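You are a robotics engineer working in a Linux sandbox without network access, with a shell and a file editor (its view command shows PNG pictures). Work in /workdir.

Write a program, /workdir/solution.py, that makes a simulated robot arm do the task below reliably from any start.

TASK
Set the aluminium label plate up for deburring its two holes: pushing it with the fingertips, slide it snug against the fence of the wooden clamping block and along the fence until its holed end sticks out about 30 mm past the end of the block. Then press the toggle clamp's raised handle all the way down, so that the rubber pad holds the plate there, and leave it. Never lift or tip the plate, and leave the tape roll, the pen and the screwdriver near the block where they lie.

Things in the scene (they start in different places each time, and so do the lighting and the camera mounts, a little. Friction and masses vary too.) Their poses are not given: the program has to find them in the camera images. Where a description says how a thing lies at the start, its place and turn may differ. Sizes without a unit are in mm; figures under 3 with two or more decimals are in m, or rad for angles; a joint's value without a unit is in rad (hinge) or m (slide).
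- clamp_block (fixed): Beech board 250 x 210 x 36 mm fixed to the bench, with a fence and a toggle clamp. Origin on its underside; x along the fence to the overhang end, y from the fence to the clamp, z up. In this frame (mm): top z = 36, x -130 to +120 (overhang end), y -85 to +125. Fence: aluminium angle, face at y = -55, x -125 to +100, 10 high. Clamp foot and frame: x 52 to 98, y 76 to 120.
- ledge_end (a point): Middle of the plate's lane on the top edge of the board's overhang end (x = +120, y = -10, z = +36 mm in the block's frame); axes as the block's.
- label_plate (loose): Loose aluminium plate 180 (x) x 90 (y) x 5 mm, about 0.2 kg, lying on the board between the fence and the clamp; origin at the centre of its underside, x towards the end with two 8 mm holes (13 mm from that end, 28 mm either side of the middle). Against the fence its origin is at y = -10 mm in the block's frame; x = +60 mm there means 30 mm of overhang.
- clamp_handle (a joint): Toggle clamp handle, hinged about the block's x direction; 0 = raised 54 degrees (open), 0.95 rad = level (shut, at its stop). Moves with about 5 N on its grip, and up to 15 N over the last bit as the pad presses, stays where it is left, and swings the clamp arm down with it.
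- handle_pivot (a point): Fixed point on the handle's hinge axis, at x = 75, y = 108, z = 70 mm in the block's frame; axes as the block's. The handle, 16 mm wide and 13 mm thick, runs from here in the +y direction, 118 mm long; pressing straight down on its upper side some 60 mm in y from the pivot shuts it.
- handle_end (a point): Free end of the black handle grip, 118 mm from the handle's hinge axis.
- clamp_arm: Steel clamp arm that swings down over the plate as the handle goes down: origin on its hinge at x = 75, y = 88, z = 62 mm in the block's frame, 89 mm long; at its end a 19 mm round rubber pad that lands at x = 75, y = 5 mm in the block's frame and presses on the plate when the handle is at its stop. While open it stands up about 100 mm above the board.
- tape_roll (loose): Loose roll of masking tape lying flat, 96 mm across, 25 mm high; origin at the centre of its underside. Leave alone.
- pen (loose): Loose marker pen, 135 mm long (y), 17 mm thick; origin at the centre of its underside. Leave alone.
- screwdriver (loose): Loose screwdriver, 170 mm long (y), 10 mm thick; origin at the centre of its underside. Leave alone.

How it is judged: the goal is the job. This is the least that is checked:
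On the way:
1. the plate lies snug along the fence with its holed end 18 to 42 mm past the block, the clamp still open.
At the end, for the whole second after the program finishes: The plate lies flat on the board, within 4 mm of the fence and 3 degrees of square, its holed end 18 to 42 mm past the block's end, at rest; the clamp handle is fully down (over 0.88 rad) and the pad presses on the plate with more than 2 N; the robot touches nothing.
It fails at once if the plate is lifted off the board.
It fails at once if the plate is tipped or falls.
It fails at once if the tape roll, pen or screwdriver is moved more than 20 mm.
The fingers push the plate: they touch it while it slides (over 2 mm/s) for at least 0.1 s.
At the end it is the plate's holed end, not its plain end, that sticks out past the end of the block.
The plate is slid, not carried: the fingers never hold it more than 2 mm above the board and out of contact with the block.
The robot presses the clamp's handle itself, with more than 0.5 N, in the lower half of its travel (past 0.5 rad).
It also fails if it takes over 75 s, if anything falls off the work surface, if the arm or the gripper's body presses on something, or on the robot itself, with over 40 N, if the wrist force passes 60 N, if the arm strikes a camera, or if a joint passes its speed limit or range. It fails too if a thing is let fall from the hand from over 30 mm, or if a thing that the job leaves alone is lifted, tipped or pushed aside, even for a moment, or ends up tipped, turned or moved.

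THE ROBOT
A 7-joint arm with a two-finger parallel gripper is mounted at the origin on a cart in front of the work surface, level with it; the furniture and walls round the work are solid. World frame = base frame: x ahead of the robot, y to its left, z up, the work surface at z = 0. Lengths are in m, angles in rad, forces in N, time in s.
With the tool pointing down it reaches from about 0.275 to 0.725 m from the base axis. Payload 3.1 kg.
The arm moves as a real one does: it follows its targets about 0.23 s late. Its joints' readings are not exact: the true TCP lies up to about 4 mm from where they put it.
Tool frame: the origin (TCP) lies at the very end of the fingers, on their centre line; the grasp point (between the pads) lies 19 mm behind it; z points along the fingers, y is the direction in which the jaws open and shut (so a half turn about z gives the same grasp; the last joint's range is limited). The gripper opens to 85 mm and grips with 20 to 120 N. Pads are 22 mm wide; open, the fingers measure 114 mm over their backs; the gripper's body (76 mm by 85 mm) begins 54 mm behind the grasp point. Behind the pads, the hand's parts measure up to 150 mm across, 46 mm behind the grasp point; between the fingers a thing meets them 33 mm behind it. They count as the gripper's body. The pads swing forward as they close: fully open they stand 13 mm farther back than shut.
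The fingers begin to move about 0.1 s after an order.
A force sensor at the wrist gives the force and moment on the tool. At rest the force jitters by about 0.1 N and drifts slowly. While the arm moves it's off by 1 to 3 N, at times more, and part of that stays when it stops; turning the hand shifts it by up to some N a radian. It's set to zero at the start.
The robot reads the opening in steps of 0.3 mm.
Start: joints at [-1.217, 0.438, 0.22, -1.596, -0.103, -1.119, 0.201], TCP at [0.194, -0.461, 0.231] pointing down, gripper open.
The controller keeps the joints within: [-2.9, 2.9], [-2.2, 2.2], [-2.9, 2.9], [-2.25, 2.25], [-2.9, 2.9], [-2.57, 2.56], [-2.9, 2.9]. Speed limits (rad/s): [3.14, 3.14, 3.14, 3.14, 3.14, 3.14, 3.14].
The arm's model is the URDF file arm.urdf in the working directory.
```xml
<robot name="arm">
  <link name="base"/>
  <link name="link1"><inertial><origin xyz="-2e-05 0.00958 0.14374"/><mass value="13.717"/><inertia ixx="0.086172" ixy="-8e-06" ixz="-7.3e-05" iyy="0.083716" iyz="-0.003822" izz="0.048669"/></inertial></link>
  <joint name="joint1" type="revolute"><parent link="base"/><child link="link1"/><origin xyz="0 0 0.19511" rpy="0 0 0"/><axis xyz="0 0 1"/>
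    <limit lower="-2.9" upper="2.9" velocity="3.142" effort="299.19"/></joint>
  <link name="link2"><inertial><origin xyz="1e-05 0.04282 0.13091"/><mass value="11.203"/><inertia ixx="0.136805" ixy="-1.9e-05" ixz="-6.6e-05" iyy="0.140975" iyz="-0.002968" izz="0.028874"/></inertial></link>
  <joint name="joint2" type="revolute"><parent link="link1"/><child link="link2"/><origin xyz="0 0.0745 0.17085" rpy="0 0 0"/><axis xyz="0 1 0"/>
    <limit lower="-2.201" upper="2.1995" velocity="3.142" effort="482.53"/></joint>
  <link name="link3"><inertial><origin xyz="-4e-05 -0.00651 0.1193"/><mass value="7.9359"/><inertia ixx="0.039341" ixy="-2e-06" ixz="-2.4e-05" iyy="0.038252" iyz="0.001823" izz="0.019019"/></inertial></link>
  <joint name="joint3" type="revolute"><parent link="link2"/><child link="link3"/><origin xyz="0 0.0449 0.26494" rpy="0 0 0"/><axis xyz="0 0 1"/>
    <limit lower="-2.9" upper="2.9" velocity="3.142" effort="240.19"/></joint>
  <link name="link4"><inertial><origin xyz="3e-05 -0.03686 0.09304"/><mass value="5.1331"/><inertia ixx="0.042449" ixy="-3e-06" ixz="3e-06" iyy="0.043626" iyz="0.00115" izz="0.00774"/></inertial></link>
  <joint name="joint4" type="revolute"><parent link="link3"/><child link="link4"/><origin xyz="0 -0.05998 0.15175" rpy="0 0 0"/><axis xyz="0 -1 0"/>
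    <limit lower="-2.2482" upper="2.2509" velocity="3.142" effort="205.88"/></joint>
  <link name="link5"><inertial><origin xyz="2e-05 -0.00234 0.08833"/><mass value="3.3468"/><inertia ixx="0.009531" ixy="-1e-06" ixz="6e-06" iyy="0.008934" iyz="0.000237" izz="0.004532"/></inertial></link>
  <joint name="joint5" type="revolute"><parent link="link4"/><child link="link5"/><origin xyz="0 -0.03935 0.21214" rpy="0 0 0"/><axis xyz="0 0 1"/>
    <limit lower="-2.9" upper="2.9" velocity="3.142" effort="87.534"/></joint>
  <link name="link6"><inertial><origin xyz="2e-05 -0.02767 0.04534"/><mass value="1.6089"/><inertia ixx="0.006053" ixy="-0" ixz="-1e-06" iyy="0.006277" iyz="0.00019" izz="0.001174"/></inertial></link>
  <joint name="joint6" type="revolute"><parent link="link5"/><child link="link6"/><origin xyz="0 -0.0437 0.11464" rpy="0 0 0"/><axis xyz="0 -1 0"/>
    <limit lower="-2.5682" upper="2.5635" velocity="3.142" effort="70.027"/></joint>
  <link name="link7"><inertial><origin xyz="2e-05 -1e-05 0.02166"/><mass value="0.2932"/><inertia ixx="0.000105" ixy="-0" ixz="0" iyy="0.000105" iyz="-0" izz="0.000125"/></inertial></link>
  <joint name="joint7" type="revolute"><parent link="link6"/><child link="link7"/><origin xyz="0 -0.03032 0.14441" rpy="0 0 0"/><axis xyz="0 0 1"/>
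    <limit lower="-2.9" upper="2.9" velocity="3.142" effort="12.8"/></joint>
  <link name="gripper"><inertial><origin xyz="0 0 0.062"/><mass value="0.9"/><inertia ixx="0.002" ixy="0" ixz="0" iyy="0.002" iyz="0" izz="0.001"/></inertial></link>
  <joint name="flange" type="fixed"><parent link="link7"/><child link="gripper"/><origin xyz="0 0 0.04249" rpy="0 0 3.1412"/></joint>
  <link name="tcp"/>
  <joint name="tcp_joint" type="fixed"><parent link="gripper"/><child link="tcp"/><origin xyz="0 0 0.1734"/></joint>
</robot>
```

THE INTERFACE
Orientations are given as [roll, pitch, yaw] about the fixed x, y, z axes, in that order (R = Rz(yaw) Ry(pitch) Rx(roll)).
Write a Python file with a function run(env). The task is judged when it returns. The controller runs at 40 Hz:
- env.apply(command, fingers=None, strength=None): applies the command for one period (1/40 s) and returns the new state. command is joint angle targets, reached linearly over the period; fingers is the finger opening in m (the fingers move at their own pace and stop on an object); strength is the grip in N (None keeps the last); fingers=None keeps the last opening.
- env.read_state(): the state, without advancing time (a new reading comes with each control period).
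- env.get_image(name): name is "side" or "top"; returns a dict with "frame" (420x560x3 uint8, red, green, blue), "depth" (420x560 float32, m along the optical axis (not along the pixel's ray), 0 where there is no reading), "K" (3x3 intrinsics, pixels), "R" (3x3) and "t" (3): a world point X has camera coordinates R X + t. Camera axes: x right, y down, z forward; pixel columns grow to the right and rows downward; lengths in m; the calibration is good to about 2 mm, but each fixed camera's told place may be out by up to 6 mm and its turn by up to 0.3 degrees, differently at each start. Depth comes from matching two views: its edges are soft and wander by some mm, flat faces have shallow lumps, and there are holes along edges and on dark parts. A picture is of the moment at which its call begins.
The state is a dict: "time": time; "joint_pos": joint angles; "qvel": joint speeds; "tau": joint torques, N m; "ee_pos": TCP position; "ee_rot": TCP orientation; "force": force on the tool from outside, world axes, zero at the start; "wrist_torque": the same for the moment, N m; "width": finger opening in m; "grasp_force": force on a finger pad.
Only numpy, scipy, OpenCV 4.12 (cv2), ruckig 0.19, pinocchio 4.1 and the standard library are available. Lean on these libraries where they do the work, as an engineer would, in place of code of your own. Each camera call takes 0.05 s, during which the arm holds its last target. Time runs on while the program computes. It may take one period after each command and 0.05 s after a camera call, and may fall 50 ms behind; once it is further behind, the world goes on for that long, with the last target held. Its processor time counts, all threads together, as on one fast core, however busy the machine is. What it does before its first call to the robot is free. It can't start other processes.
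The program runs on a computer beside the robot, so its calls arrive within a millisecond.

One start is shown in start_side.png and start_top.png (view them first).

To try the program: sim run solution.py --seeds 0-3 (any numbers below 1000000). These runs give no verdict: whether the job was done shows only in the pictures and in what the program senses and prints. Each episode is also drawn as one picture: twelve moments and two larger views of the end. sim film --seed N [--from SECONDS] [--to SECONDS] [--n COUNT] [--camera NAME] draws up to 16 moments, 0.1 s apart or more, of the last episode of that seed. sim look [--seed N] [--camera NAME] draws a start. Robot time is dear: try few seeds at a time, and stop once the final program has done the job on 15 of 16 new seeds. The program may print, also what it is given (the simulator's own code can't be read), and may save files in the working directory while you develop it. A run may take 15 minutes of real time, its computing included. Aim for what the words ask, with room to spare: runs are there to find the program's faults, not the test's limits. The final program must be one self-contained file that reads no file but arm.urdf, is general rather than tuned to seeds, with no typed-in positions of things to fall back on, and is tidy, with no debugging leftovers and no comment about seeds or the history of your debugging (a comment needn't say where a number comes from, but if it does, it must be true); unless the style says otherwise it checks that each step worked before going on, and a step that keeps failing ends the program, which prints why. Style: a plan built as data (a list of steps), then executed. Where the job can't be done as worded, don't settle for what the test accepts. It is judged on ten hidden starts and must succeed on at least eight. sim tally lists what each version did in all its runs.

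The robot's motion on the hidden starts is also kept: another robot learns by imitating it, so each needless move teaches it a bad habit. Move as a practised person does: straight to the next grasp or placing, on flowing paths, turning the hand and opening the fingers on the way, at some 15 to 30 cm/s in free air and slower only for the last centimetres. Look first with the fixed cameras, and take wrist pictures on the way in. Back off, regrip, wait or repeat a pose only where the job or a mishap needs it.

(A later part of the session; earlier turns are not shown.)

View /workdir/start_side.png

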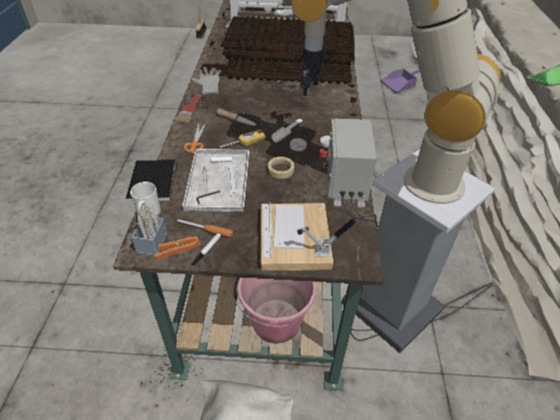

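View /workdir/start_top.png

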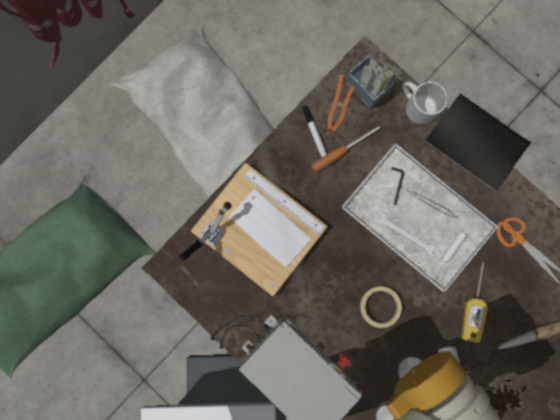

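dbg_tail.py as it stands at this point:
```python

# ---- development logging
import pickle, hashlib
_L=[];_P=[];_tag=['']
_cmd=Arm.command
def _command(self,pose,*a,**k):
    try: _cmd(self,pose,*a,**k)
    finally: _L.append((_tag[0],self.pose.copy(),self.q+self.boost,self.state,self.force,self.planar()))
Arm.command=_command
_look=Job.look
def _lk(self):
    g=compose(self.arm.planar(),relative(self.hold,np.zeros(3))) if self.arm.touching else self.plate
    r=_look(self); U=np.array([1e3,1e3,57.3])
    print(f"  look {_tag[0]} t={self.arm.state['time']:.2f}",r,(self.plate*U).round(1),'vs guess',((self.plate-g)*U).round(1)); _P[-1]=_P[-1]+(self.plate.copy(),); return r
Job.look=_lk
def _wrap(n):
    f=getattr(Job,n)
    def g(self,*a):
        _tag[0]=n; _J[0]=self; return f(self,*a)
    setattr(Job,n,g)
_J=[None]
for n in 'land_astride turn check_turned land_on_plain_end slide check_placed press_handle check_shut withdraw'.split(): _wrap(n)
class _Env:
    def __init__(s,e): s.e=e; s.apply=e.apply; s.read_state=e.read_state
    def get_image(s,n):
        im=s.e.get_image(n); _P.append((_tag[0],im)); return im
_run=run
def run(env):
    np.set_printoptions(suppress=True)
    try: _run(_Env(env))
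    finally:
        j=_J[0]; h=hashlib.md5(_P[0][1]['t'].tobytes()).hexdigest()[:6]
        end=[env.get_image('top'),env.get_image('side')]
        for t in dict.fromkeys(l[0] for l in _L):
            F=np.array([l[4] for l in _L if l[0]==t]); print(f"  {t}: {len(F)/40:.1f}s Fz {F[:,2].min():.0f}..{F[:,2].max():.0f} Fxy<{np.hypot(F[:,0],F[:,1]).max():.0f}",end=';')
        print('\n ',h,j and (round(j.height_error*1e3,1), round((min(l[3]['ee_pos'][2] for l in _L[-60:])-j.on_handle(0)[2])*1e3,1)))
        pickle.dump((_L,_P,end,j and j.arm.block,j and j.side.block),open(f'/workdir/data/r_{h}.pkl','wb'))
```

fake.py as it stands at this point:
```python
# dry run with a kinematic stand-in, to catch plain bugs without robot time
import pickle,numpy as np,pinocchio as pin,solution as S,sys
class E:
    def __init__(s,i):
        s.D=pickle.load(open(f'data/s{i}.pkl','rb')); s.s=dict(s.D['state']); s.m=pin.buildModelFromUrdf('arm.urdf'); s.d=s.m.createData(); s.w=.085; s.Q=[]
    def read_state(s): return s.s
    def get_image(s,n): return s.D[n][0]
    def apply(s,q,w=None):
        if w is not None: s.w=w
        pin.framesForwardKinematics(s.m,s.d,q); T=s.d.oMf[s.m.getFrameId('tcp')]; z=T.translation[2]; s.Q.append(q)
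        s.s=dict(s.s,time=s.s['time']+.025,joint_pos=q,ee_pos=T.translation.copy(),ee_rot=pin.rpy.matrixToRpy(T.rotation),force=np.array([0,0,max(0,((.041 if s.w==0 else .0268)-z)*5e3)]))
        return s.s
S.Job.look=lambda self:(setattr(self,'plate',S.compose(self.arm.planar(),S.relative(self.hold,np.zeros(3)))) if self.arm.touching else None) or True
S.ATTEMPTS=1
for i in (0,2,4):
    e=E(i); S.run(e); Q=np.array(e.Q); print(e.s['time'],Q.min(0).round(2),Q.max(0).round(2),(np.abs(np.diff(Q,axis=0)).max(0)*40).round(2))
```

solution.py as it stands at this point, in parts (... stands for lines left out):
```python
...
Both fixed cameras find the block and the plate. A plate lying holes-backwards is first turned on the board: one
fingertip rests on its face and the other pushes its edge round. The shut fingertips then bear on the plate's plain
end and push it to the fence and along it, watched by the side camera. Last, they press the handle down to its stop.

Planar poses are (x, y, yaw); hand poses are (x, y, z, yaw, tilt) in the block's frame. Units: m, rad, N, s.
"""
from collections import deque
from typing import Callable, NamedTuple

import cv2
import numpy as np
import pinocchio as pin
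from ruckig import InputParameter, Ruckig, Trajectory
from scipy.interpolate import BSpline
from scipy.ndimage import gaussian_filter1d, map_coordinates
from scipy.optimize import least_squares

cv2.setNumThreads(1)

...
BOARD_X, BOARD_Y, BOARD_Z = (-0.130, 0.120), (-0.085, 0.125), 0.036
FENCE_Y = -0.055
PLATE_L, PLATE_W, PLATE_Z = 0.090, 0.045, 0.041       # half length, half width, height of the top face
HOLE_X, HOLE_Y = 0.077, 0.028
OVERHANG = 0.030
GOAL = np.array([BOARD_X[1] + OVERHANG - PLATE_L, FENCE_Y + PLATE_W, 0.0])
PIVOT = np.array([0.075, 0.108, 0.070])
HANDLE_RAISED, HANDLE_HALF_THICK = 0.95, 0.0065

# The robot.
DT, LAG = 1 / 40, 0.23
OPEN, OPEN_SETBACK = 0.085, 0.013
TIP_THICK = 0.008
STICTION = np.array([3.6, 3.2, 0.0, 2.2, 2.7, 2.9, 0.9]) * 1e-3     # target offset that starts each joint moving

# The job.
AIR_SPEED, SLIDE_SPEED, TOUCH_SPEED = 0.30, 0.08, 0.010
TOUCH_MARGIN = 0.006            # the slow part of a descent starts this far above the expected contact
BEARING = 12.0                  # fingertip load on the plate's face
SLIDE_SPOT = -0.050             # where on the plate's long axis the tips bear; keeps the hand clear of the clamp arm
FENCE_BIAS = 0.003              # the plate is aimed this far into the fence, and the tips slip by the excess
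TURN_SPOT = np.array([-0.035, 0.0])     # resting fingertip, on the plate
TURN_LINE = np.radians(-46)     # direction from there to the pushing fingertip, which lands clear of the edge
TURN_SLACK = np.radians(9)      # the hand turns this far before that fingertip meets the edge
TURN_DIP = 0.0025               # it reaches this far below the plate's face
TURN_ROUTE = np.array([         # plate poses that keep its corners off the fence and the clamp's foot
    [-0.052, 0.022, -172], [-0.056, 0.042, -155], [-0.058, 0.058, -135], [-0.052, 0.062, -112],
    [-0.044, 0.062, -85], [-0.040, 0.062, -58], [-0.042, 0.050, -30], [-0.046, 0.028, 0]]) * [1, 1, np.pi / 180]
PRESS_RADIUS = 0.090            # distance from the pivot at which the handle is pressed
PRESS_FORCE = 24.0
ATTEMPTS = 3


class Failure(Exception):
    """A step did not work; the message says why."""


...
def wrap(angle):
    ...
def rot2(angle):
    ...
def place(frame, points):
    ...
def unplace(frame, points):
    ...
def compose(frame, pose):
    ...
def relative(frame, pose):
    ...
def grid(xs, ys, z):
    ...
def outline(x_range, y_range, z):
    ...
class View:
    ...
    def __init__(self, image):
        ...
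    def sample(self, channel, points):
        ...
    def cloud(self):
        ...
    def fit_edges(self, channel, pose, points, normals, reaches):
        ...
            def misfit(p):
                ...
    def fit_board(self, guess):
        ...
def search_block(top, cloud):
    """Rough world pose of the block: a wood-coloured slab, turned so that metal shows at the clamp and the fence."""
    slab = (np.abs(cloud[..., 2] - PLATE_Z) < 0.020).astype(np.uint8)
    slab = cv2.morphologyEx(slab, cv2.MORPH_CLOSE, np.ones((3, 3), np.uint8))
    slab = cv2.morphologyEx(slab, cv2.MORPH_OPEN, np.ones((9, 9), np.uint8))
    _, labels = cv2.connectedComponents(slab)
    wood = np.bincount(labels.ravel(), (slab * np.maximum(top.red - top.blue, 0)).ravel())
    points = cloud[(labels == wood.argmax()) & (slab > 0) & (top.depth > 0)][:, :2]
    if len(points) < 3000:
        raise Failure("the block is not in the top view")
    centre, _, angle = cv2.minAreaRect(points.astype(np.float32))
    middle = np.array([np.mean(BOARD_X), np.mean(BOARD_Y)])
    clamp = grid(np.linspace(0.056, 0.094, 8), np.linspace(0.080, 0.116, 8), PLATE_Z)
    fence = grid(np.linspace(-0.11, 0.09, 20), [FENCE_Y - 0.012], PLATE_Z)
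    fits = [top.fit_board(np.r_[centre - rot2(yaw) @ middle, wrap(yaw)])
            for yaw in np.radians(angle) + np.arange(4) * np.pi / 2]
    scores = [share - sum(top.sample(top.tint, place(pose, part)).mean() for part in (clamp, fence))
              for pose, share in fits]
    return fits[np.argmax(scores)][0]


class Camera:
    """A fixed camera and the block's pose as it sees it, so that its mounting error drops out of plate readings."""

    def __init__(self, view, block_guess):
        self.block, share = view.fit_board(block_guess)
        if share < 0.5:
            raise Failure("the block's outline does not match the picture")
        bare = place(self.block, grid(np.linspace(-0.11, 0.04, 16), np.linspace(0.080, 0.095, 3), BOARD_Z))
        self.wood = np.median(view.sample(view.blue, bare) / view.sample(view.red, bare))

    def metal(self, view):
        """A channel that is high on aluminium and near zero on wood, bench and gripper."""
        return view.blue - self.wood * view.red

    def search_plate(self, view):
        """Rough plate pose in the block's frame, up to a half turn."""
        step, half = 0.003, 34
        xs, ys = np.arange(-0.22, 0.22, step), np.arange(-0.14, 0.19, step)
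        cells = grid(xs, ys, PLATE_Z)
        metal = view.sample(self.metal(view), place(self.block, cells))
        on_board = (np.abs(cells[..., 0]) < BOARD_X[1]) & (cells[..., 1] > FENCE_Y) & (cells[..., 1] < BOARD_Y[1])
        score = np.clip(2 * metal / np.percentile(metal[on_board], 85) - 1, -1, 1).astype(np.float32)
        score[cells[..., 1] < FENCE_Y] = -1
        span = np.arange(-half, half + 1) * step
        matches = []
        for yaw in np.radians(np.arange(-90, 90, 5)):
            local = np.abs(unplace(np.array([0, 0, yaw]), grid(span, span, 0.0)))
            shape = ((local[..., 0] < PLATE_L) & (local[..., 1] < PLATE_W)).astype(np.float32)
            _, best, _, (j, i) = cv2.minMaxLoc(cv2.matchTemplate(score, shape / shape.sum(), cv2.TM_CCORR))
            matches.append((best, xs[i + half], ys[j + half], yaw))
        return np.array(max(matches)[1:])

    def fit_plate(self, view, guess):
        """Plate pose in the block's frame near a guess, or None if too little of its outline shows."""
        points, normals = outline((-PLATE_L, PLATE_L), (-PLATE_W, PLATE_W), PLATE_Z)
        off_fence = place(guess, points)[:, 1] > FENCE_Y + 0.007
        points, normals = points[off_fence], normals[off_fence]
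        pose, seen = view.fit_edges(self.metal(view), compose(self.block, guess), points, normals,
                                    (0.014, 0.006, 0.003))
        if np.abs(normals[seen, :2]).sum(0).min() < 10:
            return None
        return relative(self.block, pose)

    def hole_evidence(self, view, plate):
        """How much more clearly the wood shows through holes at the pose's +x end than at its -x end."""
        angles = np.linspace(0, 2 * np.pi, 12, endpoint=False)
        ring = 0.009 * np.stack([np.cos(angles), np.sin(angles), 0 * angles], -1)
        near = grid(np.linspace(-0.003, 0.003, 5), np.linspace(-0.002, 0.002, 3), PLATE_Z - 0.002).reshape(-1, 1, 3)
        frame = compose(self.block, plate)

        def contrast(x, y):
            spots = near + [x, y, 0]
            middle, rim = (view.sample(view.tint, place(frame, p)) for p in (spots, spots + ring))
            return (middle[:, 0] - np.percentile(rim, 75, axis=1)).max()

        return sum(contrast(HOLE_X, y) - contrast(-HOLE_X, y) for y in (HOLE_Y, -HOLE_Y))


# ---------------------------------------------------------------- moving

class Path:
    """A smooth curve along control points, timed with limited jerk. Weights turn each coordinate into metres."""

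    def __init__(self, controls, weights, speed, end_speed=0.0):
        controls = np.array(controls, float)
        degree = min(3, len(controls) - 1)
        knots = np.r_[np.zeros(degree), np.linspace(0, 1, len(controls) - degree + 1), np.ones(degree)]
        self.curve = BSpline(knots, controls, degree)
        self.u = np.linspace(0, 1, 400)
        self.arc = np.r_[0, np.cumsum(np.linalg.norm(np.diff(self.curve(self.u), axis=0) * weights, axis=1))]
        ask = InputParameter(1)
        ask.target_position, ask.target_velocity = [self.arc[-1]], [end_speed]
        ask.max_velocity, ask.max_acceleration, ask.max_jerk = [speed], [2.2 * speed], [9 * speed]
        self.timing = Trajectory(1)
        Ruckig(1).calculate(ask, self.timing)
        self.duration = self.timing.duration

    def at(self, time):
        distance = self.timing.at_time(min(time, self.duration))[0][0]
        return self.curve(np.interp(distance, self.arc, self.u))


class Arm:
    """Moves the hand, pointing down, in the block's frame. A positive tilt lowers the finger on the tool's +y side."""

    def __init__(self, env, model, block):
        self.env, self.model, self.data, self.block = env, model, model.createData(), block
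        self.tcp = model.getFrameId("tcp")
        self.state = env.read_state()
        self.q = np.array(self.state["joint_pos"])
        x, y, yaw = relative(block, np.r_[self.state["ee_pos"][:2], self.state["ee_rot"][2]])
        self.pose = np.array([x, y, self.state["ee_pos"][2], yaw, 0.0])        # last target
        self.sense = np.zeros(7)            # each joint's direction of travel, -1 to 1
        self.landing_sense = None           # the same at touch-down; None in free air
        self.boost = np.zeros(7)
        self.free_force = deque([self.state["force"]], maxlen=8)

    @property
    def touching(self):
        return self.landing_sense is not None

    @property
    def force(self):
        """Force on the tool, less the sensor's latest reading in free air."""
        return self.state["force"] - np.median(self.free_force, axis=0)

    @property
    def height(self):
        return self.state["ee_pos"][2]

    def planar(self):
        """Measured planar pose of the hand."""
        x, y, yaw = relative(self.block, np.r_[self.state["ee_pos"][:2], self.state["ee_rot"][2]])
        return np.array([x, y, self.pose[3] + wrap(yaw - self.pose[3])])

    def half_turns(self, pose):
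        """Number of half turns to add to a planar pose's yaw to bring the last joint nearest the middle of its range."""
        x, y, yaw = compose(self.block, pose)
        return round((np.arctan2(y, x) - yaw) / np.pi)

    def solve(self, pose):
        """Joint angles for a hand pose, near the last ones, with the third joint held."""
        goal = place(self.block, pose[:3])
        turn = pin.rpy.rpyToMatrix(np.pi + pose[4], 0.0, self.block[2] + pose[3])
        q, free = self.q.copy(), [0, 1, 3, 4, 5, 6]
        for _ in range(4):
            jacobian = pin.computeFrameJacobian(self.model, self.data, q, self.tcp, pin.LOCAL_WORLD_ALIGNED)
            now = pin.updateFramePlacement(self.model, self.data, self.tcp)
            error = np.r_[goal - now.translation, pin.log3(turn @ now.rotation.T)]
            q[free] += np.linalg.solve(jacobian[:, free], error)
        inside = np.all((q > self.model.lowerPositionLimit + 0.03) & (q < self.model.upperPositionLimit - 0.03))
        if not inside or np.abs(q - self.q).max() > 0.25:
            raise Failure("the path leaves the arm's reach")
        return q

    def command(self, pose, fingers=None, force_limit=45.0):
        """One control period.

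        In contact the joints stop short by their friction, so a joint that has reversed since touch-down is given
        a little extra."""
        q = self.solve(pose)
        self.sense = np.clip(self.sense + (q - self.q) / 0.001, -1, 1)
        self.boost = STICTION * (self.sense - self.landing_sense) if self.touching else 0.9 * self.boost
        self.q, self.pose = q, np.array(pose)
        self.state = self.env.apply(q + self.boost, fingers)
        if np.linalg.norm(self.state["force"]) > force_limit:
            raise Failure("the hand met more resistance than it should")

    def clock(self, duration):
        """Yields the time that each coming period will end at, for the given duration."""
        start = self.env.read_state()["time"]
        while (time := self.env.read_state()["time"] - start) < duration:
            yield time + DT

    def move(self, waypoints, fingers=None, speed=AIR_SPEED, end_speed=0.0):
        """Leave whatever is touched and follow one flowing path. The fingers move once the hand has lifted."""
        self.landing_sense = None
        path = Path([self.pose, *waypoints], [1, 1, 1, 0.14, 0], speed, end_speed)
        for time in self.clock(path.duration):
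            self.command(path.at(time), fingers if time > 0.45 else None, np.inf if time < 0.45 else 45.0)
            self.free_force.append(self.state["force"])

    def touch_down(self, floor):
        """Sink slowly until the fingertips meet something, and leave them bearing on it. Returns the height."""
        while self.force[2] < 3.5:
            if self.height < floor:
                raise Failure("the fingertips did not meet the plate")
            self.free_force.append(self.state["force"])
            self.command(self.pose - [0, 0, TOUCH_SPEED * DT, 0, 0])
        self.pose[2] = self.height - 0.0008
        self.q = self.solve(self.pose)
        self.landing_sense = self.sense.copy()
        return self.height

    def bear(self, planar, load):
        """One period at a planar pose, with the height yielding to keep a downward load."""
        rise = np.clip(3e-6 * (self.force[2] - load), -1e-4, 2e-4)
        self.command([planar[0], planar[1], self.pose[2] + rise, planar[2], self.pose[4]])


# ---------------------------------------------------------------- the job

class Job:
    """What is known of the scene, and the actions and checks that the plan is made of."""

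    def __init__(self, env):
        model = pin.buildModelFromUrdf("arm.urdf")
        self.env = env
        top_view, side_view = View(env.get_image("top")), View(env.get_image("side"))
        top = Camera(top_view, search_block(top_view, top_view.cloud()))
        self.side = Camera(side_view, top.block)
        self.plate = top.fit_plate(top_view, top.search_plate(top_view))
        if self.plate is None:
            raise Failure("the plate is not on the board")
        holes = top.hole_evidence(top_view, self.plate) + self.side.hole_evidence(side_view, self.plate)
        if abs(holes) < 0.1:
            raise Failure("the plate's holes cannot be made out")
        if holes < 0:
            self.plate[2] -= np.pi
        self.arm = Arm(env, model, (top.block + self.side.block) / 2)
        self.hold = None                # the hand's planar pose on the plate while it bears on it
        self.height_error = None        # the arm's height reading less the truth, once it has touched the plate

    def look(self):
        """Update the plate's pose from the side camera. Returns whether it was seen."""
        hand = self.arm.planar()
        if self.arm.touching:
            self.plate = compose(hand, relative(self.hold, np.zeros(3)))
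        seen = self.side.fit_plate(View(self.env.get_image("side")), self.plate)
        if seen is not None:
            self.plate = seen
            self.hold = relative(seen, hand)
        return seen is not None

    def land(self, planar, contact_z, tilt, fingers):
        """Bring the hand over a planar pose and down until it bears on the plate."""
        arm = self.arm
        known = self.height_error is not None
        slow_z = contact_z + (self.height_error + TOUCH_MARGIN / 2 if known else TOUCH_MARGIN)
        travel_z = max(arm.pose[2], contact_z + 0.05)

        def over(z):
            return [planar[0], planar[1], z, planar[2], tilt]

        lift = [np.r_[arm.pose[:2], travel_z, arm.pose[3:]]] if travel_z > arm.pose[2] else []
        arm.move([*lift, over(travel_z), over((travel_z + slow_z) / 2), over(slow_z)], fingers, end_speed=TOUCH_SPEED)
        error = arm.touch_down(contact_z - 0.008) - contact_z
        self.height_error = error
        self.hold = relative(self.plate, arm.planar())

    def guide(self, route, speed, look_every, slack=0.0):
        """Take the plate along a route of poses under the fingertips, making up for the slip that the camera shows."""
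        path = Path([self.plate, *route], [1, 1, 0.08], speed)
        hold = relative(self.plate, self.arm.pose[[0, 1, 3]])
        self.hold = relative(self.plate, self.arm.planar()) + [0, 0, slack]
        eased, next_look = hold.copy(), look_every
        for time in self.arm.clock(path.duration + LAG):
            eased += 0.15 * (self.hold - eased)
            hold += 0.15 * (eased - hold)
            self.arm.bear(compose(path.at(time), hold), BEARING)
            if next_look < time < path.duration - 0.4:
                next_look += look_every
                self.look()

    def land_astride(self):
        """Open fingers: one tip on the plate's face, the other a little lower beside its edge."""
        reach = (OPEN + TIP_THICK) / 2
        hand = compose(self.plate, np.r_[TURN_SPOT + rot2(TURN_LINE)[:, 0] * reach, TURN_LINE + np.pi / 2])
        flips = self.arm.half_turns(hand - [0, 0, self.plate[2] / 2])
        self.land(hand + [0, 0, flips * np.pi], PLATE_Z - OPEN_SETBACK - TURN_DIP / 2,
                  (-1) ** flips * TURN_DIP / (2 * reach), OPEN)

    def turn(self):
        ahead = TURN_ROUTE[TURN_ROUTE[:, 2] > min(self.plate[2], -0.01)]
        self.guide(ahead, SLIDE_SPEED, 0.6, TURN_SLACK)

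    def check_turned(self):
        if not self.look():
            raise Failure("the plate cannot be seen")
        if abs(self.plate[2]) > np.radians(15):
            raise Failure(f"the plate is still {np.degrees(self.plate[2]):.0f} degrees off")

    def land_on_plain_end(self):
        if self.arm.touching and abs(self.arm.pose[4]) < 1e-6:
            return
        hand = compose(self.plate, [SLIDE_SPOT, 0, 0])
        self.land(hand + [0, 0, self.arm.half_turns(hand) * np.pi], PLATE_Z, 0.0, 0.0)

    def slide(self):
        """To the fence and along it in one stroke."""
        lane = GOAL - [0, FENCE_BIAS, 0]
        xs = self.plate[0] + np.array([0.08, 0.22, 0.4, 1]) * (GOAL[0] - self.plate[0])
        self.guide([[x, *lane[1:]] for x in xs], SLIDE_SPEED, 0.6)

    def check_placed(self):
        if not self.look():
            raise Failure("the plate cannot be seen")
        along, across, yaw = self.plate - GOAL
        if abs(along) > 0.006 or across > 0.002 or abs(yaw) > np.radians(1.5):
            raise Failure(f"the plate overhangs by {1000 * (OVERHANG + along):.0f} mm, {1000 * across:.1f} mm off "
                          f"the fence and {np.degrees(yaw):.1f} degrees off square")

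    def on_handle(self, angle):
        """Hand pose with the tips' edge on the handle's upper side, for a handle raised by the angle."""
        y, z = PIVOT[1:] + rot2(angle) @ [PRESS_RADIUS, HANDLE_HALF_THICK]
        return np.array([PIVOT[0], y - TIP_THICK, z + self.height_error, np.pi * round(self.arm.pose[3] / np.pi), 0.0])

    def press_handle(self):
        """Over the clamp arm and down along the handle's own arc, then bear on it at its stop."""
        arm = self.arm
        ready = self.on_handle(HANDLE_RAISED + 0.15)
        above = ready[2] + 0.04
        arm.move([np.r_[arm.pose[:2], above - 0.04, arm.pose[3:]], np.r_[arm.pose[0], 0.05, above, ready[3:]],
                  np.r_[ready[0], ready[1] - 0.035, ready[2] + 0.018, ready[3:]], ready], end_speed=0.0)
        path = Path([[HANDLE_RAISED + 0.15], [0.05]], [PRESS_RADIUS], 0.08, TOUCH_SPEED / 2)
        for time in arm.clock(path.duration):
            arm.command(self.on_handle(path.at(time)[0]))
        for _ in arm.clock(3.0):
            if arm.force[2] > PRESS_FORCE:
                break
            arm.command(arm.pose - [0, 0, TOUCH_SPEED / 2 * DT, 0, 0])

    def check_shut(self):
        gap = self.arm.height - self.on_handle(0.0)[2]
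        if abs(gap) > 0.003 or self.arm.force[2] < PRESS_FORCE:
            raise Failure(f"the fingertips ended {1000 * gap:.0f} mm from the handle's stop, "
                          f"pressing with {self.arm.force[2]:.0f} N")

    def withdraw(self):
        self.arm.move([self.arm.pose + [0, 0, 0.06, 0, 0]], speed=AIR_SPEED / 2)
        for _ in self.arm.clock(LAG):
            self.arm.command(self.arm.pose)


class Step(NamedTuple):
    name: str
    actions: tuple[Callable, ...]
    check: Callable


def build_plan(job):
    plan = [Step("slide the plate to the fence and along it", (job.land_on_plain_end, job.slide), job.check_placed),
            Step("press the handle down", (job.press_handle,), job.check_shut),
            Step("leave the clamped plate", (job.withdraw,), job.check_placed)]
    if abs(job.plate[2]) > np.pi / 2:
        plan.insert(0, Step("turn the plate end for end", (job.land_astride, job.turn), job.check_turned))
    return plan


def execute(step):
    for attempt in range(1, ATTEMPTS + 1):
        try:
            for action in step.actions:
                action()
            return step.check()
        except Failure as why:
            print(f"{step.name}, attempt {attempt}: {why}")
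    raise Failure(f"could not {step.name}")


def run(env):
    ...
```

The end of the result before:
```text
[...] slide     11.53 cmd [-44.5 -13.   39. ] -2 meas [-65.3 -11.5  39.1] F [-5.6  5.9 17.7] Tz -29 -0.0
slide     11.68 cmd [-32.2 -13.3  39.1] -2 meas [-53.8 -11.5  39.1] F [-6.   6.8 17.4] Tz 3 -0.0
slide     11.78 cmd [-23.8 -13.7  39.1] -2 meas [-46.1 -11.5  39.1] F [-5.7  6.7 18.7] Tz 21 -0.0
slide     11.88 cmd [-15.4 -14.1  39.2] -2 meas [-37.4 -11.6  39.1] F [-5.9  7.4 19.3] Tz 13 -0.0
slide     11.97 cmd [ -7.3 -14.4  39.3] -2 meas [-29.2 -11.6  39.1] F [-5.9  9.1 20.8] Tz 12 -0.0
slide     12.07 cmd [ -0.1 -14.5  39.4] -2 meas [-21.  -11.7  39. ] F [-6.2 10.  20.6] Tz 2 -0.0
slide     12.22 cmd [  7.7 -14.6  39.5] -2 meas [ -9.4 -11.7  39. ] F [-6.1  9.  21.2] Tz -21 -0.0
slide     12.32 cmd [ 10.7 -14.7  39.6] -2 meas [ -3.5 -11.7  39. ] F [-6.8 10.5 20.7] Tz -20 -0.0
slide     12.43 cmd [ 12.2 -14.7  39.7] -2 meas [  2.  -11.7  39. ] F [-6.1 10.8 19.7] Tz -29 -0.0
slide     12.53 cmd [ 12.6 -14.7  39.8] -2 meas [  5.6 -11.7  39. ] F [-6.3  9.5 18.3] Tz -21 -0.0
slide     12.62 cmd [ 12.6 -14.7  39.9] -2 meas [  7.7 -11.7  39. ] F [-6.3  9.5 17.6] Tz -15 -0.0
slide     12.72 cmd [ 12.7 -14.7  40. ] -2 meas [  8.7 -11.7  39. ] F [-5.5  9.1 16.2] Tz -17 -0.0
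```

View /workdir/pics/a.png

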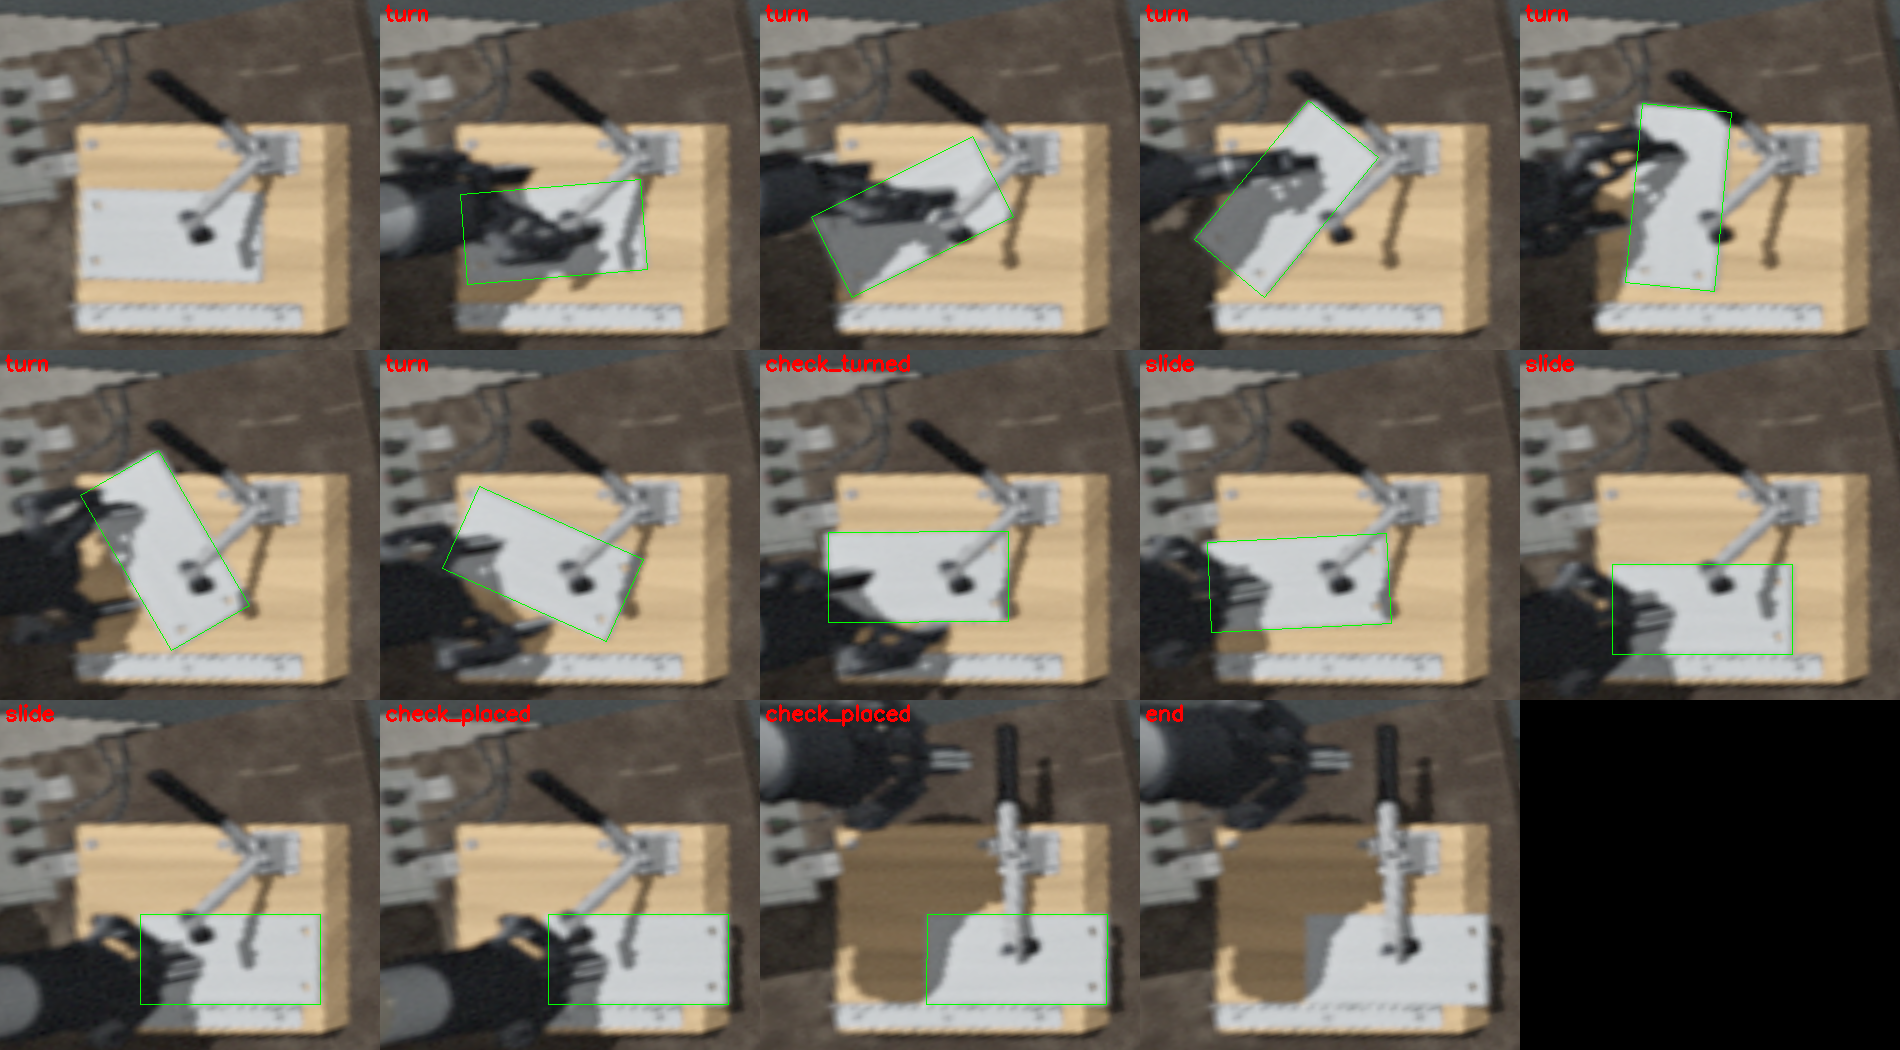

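```bash
cd /workdir; cat > t3.py <<'E'
from solution import *
import pickle,sys
T=[]
for h in ('5e1d94','3e194b'):
    log,pics,end,B,bs=pickle.load(open(f'data/r_{h}.pkl','rb'))
    t=np.array([l[3]['time'] for l in log]); gaps=[i for i in range(len(t)-1) if t[i+1]-t[i]>.06 and log[i][0]=='slide']
    for i,p in zip(gaps,[p for p in pics if p[0] in('slide','check_placed')]):
        v=View(p[1]); hand=log[i][5]
        g=place(bs,grid(np.arange(-.05,.05,.00025)+hand[0],np.arange(-.04,.04,.00025)+hand[1],.041)); f=p[1]['frame'].astype('f4')
        o=np.stack([v.sample(f[...,k],g) for k in (2,1,0)],-1).astype('u1').transpose(1,0,2)[::-1].copy()
        cv2.rectangle(o,(200-44,160-32),(244,192),(0,255,0)); T.append(o)
while len(T)%4: T.append(0*T[0])
cv2.imwrite('pics/a.png',np.vstack([np.hstack(T[i:i+4]) for i in range(0,len(T),4)]))
E
python t3.py
```

View /workdir/pics/a.png

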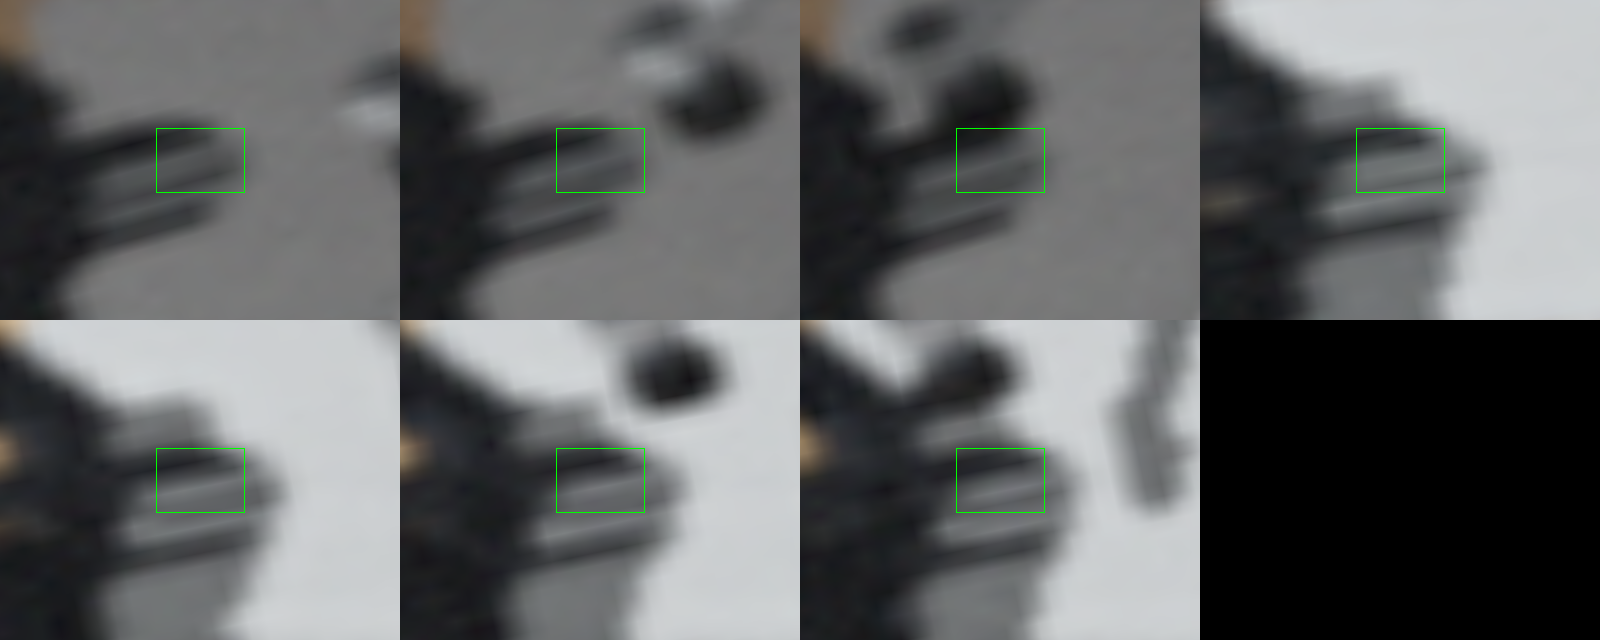

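```bash
cd /workdir; python - <<'E'
s=open('solution.py').read()
def rep(a,b):
    global s
    assert s.count(a)==1,a
    s=s.replace(a,b)
rep("OPEN, OPEN_SETBACK = 0.085, 0.013","OPEN, SHUT, OPEN_SETBACK = 0.085, 0.002, 0.013")
rep("AIR_SPEED, SLIDE_SPEED, TOUCH_SPEED = 0.30, 0.08, 0.010","AIR_SPEED, WORK_SPEED, TOUCH_SPEED = 0.30, 0.08, 0.010")
s=s.replace("SLIDE_SPEED","WORK_SPEED")
rep("SLIDE_SPOT = -0.050 ","SLIDE_SPOT = -0.056 ")
rep("FENCE_BIAS = 0.003              # the plate is aimed this far into the fence, and the tips slip by the excess","FENCE_BIAS = 0.0025             # the plate is aimed this far into the fence, which keeps it snug")
rep("np.radians(-46) ","np.radians(-50) ")
rep("np.radians(9)      #","np.radians(12)     #")
rep("[-0.052, 0.022, -172], [-0.056, 0.042, -155], [-0.058, 0.058, -135], [-0.052, 0.062, -112]","[-0.052, 0.024, -174], [-0.058, 0.044, -156], [-0.060, 0.060, -135], [-0.054, 0.064, -112]")
rep("[-0.044, 0.062, -85], [-0.040, 0.062, -58], [-0.042, 0.050, -30], [-0.046, 0.028, 0]","[-0.044, 0.064, -85], [-0.040, 0.064, -58], [-0.042, 0.052, -30], [-0.044, 0.030, 0]")
rep("PRESS_FORCE = 24.0\nATTEMPTS = 3","PRESS_FORCE = 20.0              # more than the handle takes, so it is only reached at the stop\nFORCE_LIMIT = 45.0")
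rep("speed, end_speed=0.0):\n        controls","speed, start_speed=0.0, end_speed=0.0):\n        controls")
rep("        ask.target_position, ask","        ask.current_velocity = [start_speed]\n        ask.target_position, ask")
rep("force_limit=45.0","force_limit=FORCE_LIMIT")
rep("""        path = Path([self.pose, *waypoints], [1, 1, 1, 0.14, 0], speed, end_speed)
        for time in self.clock(path.duration):
            self.command(path.at(time), fingers if time > 0.45 else None, np.inf if time < 0.45 else 45.0)
""","""        path = Path([self.pose, *waypoints], [1, 1, 1, 0.14, 0], speed, end_speed=end_speed)
        for time in self.clock(path.duration):
            if time < 2 * LAG:
                self.command(path.at(time), force_limit=np.inf)
            else:
                self.command(path.at(time), fingers)
""")
rep("self.height - 0.0008","self.height - 0.0006")
rep("3e-6 *","4e-6 *")
rep('''        """Sink slowly until the fingertips meet something, and leave them bearing on it. Returns the height."""''','''        """Sink slowly until the fingertips meet something, and leave them bearing on it."""''')
rep("        self.landing_sense = self.sense.copy()\n        return self.height\n","        self.landing_sense = self.sense.copy()\n")
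rep('''    def look(self):
        """Update the plate's pose from the side camera. Returns whether it was seen."""
        hand = self.arm.planar()
        if self.arm.touching:
            self.plate = compose(hand, relative(self.hold, np.zeros(3)))
        seen = self.side.fit_plate(View(self.env.get_image("side")), self.plate)
        if seen is not None:
            self.plate = seen
            self.hold = relative(seen, hand)
        return seen is not None
''','''    def look(self, insist=False):
        """Update the plate's pose from the side camera. If insisting, search the board for it, and fail without it."""
        hand = self.arm.planar()
        if self.arm.touching:
            self.plate = compose(hand, relative(self.hold, np.zeros(3)))
        view = View(self.env.get_image("side"))
        seen = self.side.fit_plate(view, self.plate)
        if seen is None and insist:
            guess = self.side.search_plate(view)
            guess[2] += np.pi * round((self.plate[2] - guess[2]) / np.pi)
            seen = self.side.fit_plate(view, guess)
            if seen is None:
                raise Failure("the plate cannot be seen")
        if seen is not None:
            self.plate, self.hold = seen, relative(seen, hand)
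''')
rep("""over(travel_z), over((travel_z + slow_z) / 2), over(slow_z)], fingers, end_speed=TOUCH_SPEED)
        error = arm.touch_down(contact_z - 0.008) - contact_z
        self.height_error = error
""","""over(travel_z), over(0.8 * travel_z + 0.2 * slow_z), over(slow_z)], fingers,
                 end_speed=TOUCH_SPEED)
        arm.touch_down(contact_z - 0.010)
        self.height_error = arm.height - contact_z
""")
rep("travel_z = max(arm.pose[2], contact_z + 0.05)","travel_z = max(arm.pose[2], PLATE_Z + 0.025)")
rep("def guide(self, route, speed, look_every, slack=0.0):","def guide(self, route, slack=0.0):")
rep("[1, 1, 0.08], speed)","[1, 1, 0.08], WORK_SPEED)")
rep("hold.copy(), look_every","hold.copy(), LOOK_EVERY")
rep("next_look += look_every","next_look += LOOK_EVERY")
rep("BEARING = 12.0 ","LOOK_EVERY = 0.6                # time between pictures while the plate moves\nBEARING = 12.0 ")
rep("self.guide(ahead, WORK_SPEED, 0.6, TURN_SLACK)","self.guide(ahead, TURN_SLACK)")
rep(" for x in xs], WORK_SPEED, 0.6)"," for x in xs])")
s=s.replace('''        if not self.look():
            raise Failure("the plate cannot be seen")
''','''        self.look(insist=True)
''')
rep("""        if self.arm.touching and abs(self.arm.pose[4]) < 1e-6:
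            return
""","""        \"\"\"Shut fingers on the plate's face near its plain end, unless they already bear there.\"\"\"
        if self.arm.touching and self.arm.state["width"] < OPEN / 2 and self.arm.force[2] > BEARING / 3:
            return
""")
rep("PLATE_Z, 0.0, 0.0)","PLATE_Z, 0.0, SHUT)")
rep("def check_placed(self):","def check_placed(self, leeway=1.0):")
rep("if abs(along) > 0.006 or across > 0.002 or abs(yaw) > np.radians(1.5):","if max(abs(along) / 0.006, across / 0.002, abs(yaw) / np.radians(1.5)) > leeway:")
a=s.index("        ready = self.on_handle(HANDLE_RAISED + 0.15)"); b=s.index("        for time in arm.clock(path.duration):\n            arm.command(self.on_handle")
s=s[:a]+'''        first_angle = HANDLE_RAISED + 0.15
        ready = self.on_handle(first_angle)
        run_in = ready + 0.04 * np.array([0, -np.sin(first_angle), np.cos(first_angle), 0, 0])
        rise = np.r_[arm.pose[:2], ready[2], arm.pose[3:]]
        beside_clamp = np.r_[arm.pose[0], (arm.pose[1] + run_in[1]) / 2, ready[2] + 0.04, ready[3:]]
        arm.move([rise, beside_clamp, run_in, ready], end_speed=WORK_SPEED)
        path = Path([[first_angle], [0.03]], [PRESS_RADIUS], WORK_SPEED, WORK_SPEED, TOUCH_SPEED / 2)
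'''+s[b:]
rep("for _ in arm.clock(3.0):","for _ in arm.clock(2.0):")
rep("    check: Callable\n","    check: Callable\n    attempts: int = 3\n")
rep("(job.withdraw,), job.check_placed)","(job.withdraw,), partial(job.check_placed, leeway=1.5), attempts=1)")
rep("from typing","from functools import partial\nfrom typing")
rep("range(1, ATTEMPTS + 1)","range(1, step.attempts + 1)")
open('solution.py','w').write(s)
s=open('dbg_tail.py').read()
s=s.replace("def _lk(self):","def _lk(self,insist=False):").replace("r=_look(self);","p0=self.hold; _look(self,insist); r=self.hold is not p0;").replace("def g(self,*a):","def g(self,*a,**k):").replace("f(self,*a)","f(self,*a,**k)")
open('dbg_tail.py','w').write(s)
E
cat > clr.py <<'E'
import pickle,numpy as np,solution as S
exec(open('fake.py').read().split('S.Job.look')[0].split('\n',2)[2].replace('s.w==0','s.w<.01').replace('class E','import pinocchio as pin\nclass E'))
S.Job.look=lambda self,insist=False:(setattr(self,'plate',S.compose(self.arm.planar(),S.relative(self.hold,np.zeros(3)))) if self.arm.touching else None)
log=[]; c=S.Arm.command
def cm(s,p,*a,**k): c(s,p,*a,**k); log.append((s.pose.copy(),s.env.w))
S.Arm.command=cm
def boxd(p,c,h): return np.linalg.norm(np.maximum(np.abs(p-c)-h,0),axis=1)
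arm=np.array([[.075+dx,.088-t*.05,.062+t*.075] for t in np.linspace(0,1,12) for dx in(-.008,.008)]+[[.075+dx,y,z] for dx in(-.01,.01) for y in(.012,.045) for z in(.115,.14)])
for i in range(8):
  for rev in (0,1):
    e=E(i); log.clear(); j=S.Job(e); j.plate[2]=(j.plate[2]+np.pi/2)%np.pi-np.pi/2-rev*np.pi
    cl=S.View(e.D['top'][0]).cloud().reshape(-1,3); cl=cl[(cl[:,2]>.13)&(cl[:,2]<.215)&(cl[:,0]>.15)&(cl[:,0]<.4)&(cl[:,1]>-.37)&(cl[:,1]<-.1)][::5]
    cl=S.unplace(j.arm.block,cl); cl=np.vstack([cl*[1,1,k] for k in(1,.7,.45)])
    for st in S.build_plan(j)[:-1]:
        for a in st.actions: a()
    out=[]
    for P,L in ((cl,log),(arm,log[:-110])):
        best=(1,)
        for k,(p,w) in enumerate(L):
            q=S.unplace(np.array([p[0],p[1],p[3]]),P)-[0,0,p[2]]; o=w>.01
            d=min(boxd(q,[0,0,.035],[.014,.057 if o else .02,.035]).min(),boxd(q,[0,0,.08],[.02,.075 if o else .064,.025]).min(),boxd(q,[0,0,.17],[.04,.043,.097]).min())
            best=min(best,(d,k))
        out.append((round(best[0]*1e3),best[1],(L[best[1]][0][:3]*1e3).round()))
    Q=np.array(e.Q); print(i,rev,out,len(log)/40,(np.abs(np.diff(Q,axis=0)).max()*40).round(2),np.abs(Q[:,6]).max().round(2))
E
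python clr.py
```

```text
0 0 [(88, 26, array([-368.,  -24.,  227.])), (21, 227, array([  4., -12.,  65.]))] 10.325 0.66 0.77
0 1 [(21, 194, array([-79.,  86.,  23.])), (7, 142, array([-12.,  45.,  25.]))] 17.7 2.04 1.87
1 0 [(106, 24, array([-382.,  115.,  227.])), (21, 237, array([  4., -12.,  65.]))] 10.575 0.87 1.14
1 1 [(63, 180, array([-74.,  84.,  23.])), (21, 508, array([  4., -12.,  65.]))] 17.375 1.9 1.96
2 0 [(51, 60, array([-181.,  -10.,  209.])), (21, 238, array([  4., -12.,  65.]))] 10.6 0.7 0.65
2 1 [(22, 58, array([-156.,   10.,  211.])), (21, 509, array([  4., -12.,  65.]))] 17.4 2.02 2.04
3 0 [(54, 81, array([-99.,   6.,  85.])), (21, 234, array([  4., -12.,  65.]))] 10.5 0.86 0.98
3 1 [(3, 179, array([-78.,  86.,  23.])), (21, 501, array([  4., -12.,  65.]))] 17.2 1.92 1.8
4 0 [(89, 53, array([-210.,   -1.,  217.])), (21, 231, array([  4., -12.,  65.]))] 10.425 0.64 0.67
4 1 [(36, 210, array([-83.,  86.,  23.])), (0, 141, array([ 4., 58., 25.]))] 18.0 2.08 2.06
5 0 [(87, 54, array([-232.,   -2.,  216.])), (21, 240, array([  4., -12.,  65.]))] 10.65 0.64 0.75
5 1 [(51, 54, array([-193.,   18.,  215.])), (21, 512, array([  4., -12.,  65.]))] 17.475 2.0 1.92
6 0 [(90, 24, array([-380.,   50.,  227.])), (21, 223, array([  4., -12.,  65.]))] 10.225 0.74 0.9
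6 1 [(51, 200, array([-80.,  87.,  23.])), (4, 147, array([-7., 44., 25.]))] 17.9 2.02 1.78
7 0 [(81, 94, array([-89.,   6.,  59.])), (21, 239, array([  4., -12.,  65.]))] 10.625 0.65 0.8
7 1 [(39, 197, array([-83.,  86.,  23.])), (21, 507, array([  4., -12.,  65.]))] 17.35 1.99 1.86
```

```bash
cd /workdir; cat > opt.py <<'E'
import pickle,numpy as np,cv2,solution as S
from scipy.interpolate import BSpline
from scipy.optimize import minimize
R=[]
for i in range(8):
    d=pickle.load(open(f'data/s{i}.pkl','rb')); cl=S.View(d['top'][0]).cloud().reshape(-1,3)
    cl=cl[(cl[:,2]>.165)&(cl[:,2]<.215)&(cl[:,0]>.15)&(cl[:,0]<.4)&(cl[:,1]>-.37)&(cl[:,1]<-.1)]
    p=cl[np.argsort(-cl[:,0])[3]]; R.append(p[:2]); print(p.round(3),end=' ')
c=np.mean(R,0); print(c)
a=np.radians(43); u=np.array([np.cos(a),np.sin(a)]); v=np.array([-u[1],u[0]])
box=np.array([c-u*t for t in np.arange(0,.06,.01)]+[c+v*t for t in np.arange(0.01,.1,.01)])
rng=np.random.default_rng(0)
boxes=[S.unplace(np.array([rng.uniform(.52,.58),rng.uniform(-.225,-.125),np.radians(rng.uniform(30,55))]),box) for _ in range(60)]
boxes=np.array(boxes); print(np.sort(np.hypot(boxes[:,0,0]+.055,boxes[:,0,1]-.05))[:10].round(3))
boxes=boxes[np.argsort(np.hypot(boxes[:,0,0]+.055,boxes[:,0,1]-.05))[:12]]
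clamp=np.c_[np.full(14,.066),np.linspace(.008,.125,14)]; foot=np.array([[.052,y] for y in np.linspace(.076,.12,6)]+[[x,.076] for x in(.06,.07)])
def bd(q,h):
    e=np.abs(q)-h; return np.linalg.norm(np.maximum(e,0),axis=-1)+np.minimum(e.max(-1),0)
def ev(A,route,start,gap=.014):
    f=lambda dy: np.arcsin(dy/np.hypot(.089,.011))+np.arctan(11/89)
    pc,pl=f(.045+A[1]),f(.045+A[1]+gap)
    C=np.vstack([start,route]); k=np.r_[0,0,0,np.linspace(0,1,len(C)-2),1,1,1]; P=BSpline(k,C,3)(np.linspace(0,1,50))
    o=[]
    for n,p in enumerate(P):
        ph=pl if n==0 else pc
        h=S.compose(p,np.r_[A+.0465*np.array([np.cos(ph),-np.sin(ph)]),-ph])
        hd=lambda X:np.minimum(bd(S.unplace(h,X),[.074,.014]),np.linalg.norm(X-h[:2],axis=-1)-.046)
        o.append(np.r_[hd(clamp).min(),bd(S.unplace(p,foot),[.09,.045]).min(),p[1]-.09*abs(np.sin(p[2]))-.045*abs(np.cos(p[2]))+.055,hd(boxes).min(1),bd(S.unplace(p,boxes),[.09,.045]).min(1)])
    o=np.array(o)*1e3; return o[0,0],o[5:].min(0),np.degrees([pc,pl])
def rep(A,route):
    print('A',A); route=np.array(route)*[1e-3,1e-3,np.pi/180]
    for st in([-.003,.024,-np.pi-.08],[-.003,.003,-np.pi+.05],[-.046,.024,-np.pi],[-.03,.002,-np.pi]):
        l,m,ph=ev(np.array(A)/1e3,route,st); print(' land-clamp %.0f clamp %.0f foot %.0f fence %.0f'%(l,*m[:3]),'hand-box',np.sort(m[3:15])[:6].round(),'plate-box',np.sort(m[15:])[:6].round(),ph.round())
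r0=[[-52,24,-174],[-58,44,-156],[-60,60,-135],[-54,64,-112],[-44,64,-85],[-40,64,-58],[-42,52,-30],[-44,30,0]]
r1=[[-44,20,-176],[-44,41,-156],[-60,58,-135],[-54,62,-112],[-40,62,-85],[-34,62,-58],[-34,50,-30],[-46,28,0]]
rep([-35,0],r0); rep([-35,0],r1); rep([-22,18],r1); rep([-28,15],r1);rep([-30,20],r1)
E
python opt.py
```

```text
[ 0.35  -0.194  0.174] [ 0.341 -0.176  0.166] [ 0.348 -0.186  0.17 ] [ 0.344 -0.18   0.168] [ 0.331 -0.178  0.173] [ 0.334 -0.182  0.171] [ 0.346 -0.195  0.177] [ 0.345 -0.189  0.167] [ 0.34233843 -0.18492217]
[0.106 0.107 0.109 0.11  0.111 0.113 0.114 0.117 0.122 0.122]
A [-35, 0]
 land-clamp 6 clamp 53 foot 6 fence 16 hand-box [ 5. 11. 15. 17. 18. 19.] plate-box [11. 11. 14. 15. 18. 19.] [37. 48.]
 land-clamp 12 clamp 53 foot 6 fence 16 hand-box [ 5. 11. 15. 17. 18. 19.] plate-box [11. 11. 14. 15. 18. 19.] [37. 48.]
 land-clamp 48 clamp 55 foot 6 fence 16 hand-box [ 5. 11. 15. 17. 18. 19.] plate-box [11. 11. 14. 15. 18. 19.] [37. 48.]
 land-clamp 37 clamp 54 foot 6 fence 16 hand-box [ 5. 11. 15. 17. 18. 19.] plate-box [11. 11. 14. 15. 18. 19.] [37. 48.]
A [-35, 0]
 land-clamp 6 clamp 43 foot 8 fence 14 hand-box [11. 15. 18. 23. 23. 24.] plate-box [17. 17. 20. 22. 24. 25.] [37. 48.]
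 land-clamp 12 clamp 43 foot 8 fence 14 hand-box [11. 15. 18. 23. 23. 24.] plate-box [17. 17. 20. 22. 24. 25.] [37. 48.]
 land-clamp 48 clamp 46 foot 8 fence 14 hand-box [11. 15. 18. 23. 23. 24.] plate-box [17. 17. 20. 22. 24. 25.] [37. 48.]
 land-clamp 37 clamp 45 foot 8 fence 14 hand-box [11. 15. 18. 23. 23. 24.] plate-box [17. 17. 20. 22. 24. 25.] [37. 48.]
A [-22, 18]
 land-clamp 18 clamp 53 foot 8 fence 14 hand-box [10. 16. 21. 22. 22. 23.] plate-box [17. 17. 20. 22. 24. 25.] [52. 66.]
 land-clamp 21 clamp 53 foot 8 fence 14 hand-box [10. 16. 21. 22. 22. 23.] plate-box [17. 17. 20. 22. 24. 25.] [52. 66.]
 land-clamp 63 clamp 55 foot 8 fence 14 hand-box [10. 16. 21. 22. 22. 23.] plate-box [17. 17. 20. 22. 24. 25.] [52. 66.]
 land-clamp 47 clamp 54 foot 8 fence 14 hand-box [10. 16. 21. 22. 22. 23.] plate-box [17. 17. 20. 22. 24. 25.] [52. 66.]
A [-28, 15]
 land-clamp 14 clamp 47 foot 8 fence 14 hand-box [10. 16. 22. 22. 22. 23.] plate-box [17. 17. 20. 22. 24. 25.] [49. 63.]
 land-clamp 18 clamp 47 foot 8 fence 14 hand-box [10. 16. 22. 22. 22. 23.] plate-box [17. 17. 20. 22. 24. 25.] [49. 63.]
 land-clamp 59 clamp 50 foot 8 fence 14 hand-box [10. 16. 22. 22. 22. 23.] plate-box [17. 17. 20. 22. 24. 25.] [49. 63.]
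 land-clamp 43 clamp 49 foot 8 fence 14 hand-box [10. 16. 22. 22. 22. 23.] plate-box [17. 17. 20. 22. 24. 25.] [49. 63.]
A [-30, 20]
 land-clamp 8 clamp 45 foot 8 fence 14 hand-box [11. 16. 20. 20. 21. 22.] plate-box [17. 17. 20. 22. 24. 25.] [53. 69.]
 land-clamp 11 clamp 45 foot 8 fence 14 hand-box [11. 16. 20. 20. 21. 22.] plate-box [17. 17. 20. 22. 24. 25.] [53. 69.]
 land-clamp 53 clamp 46 foot 8 fence 14 hand-box [11. 16. 20. 20. 21. 22.] plate-box [17. 17. 20. 22. 24. 25.] [53. 69.]
 land-clamp 37 clamp 46 foot 8 fence 14 hand-box [11. 16. 20. 20. 21. 22.] plate-box [17. 17. 20. 22. 24. 25.] [53. 69.]
```

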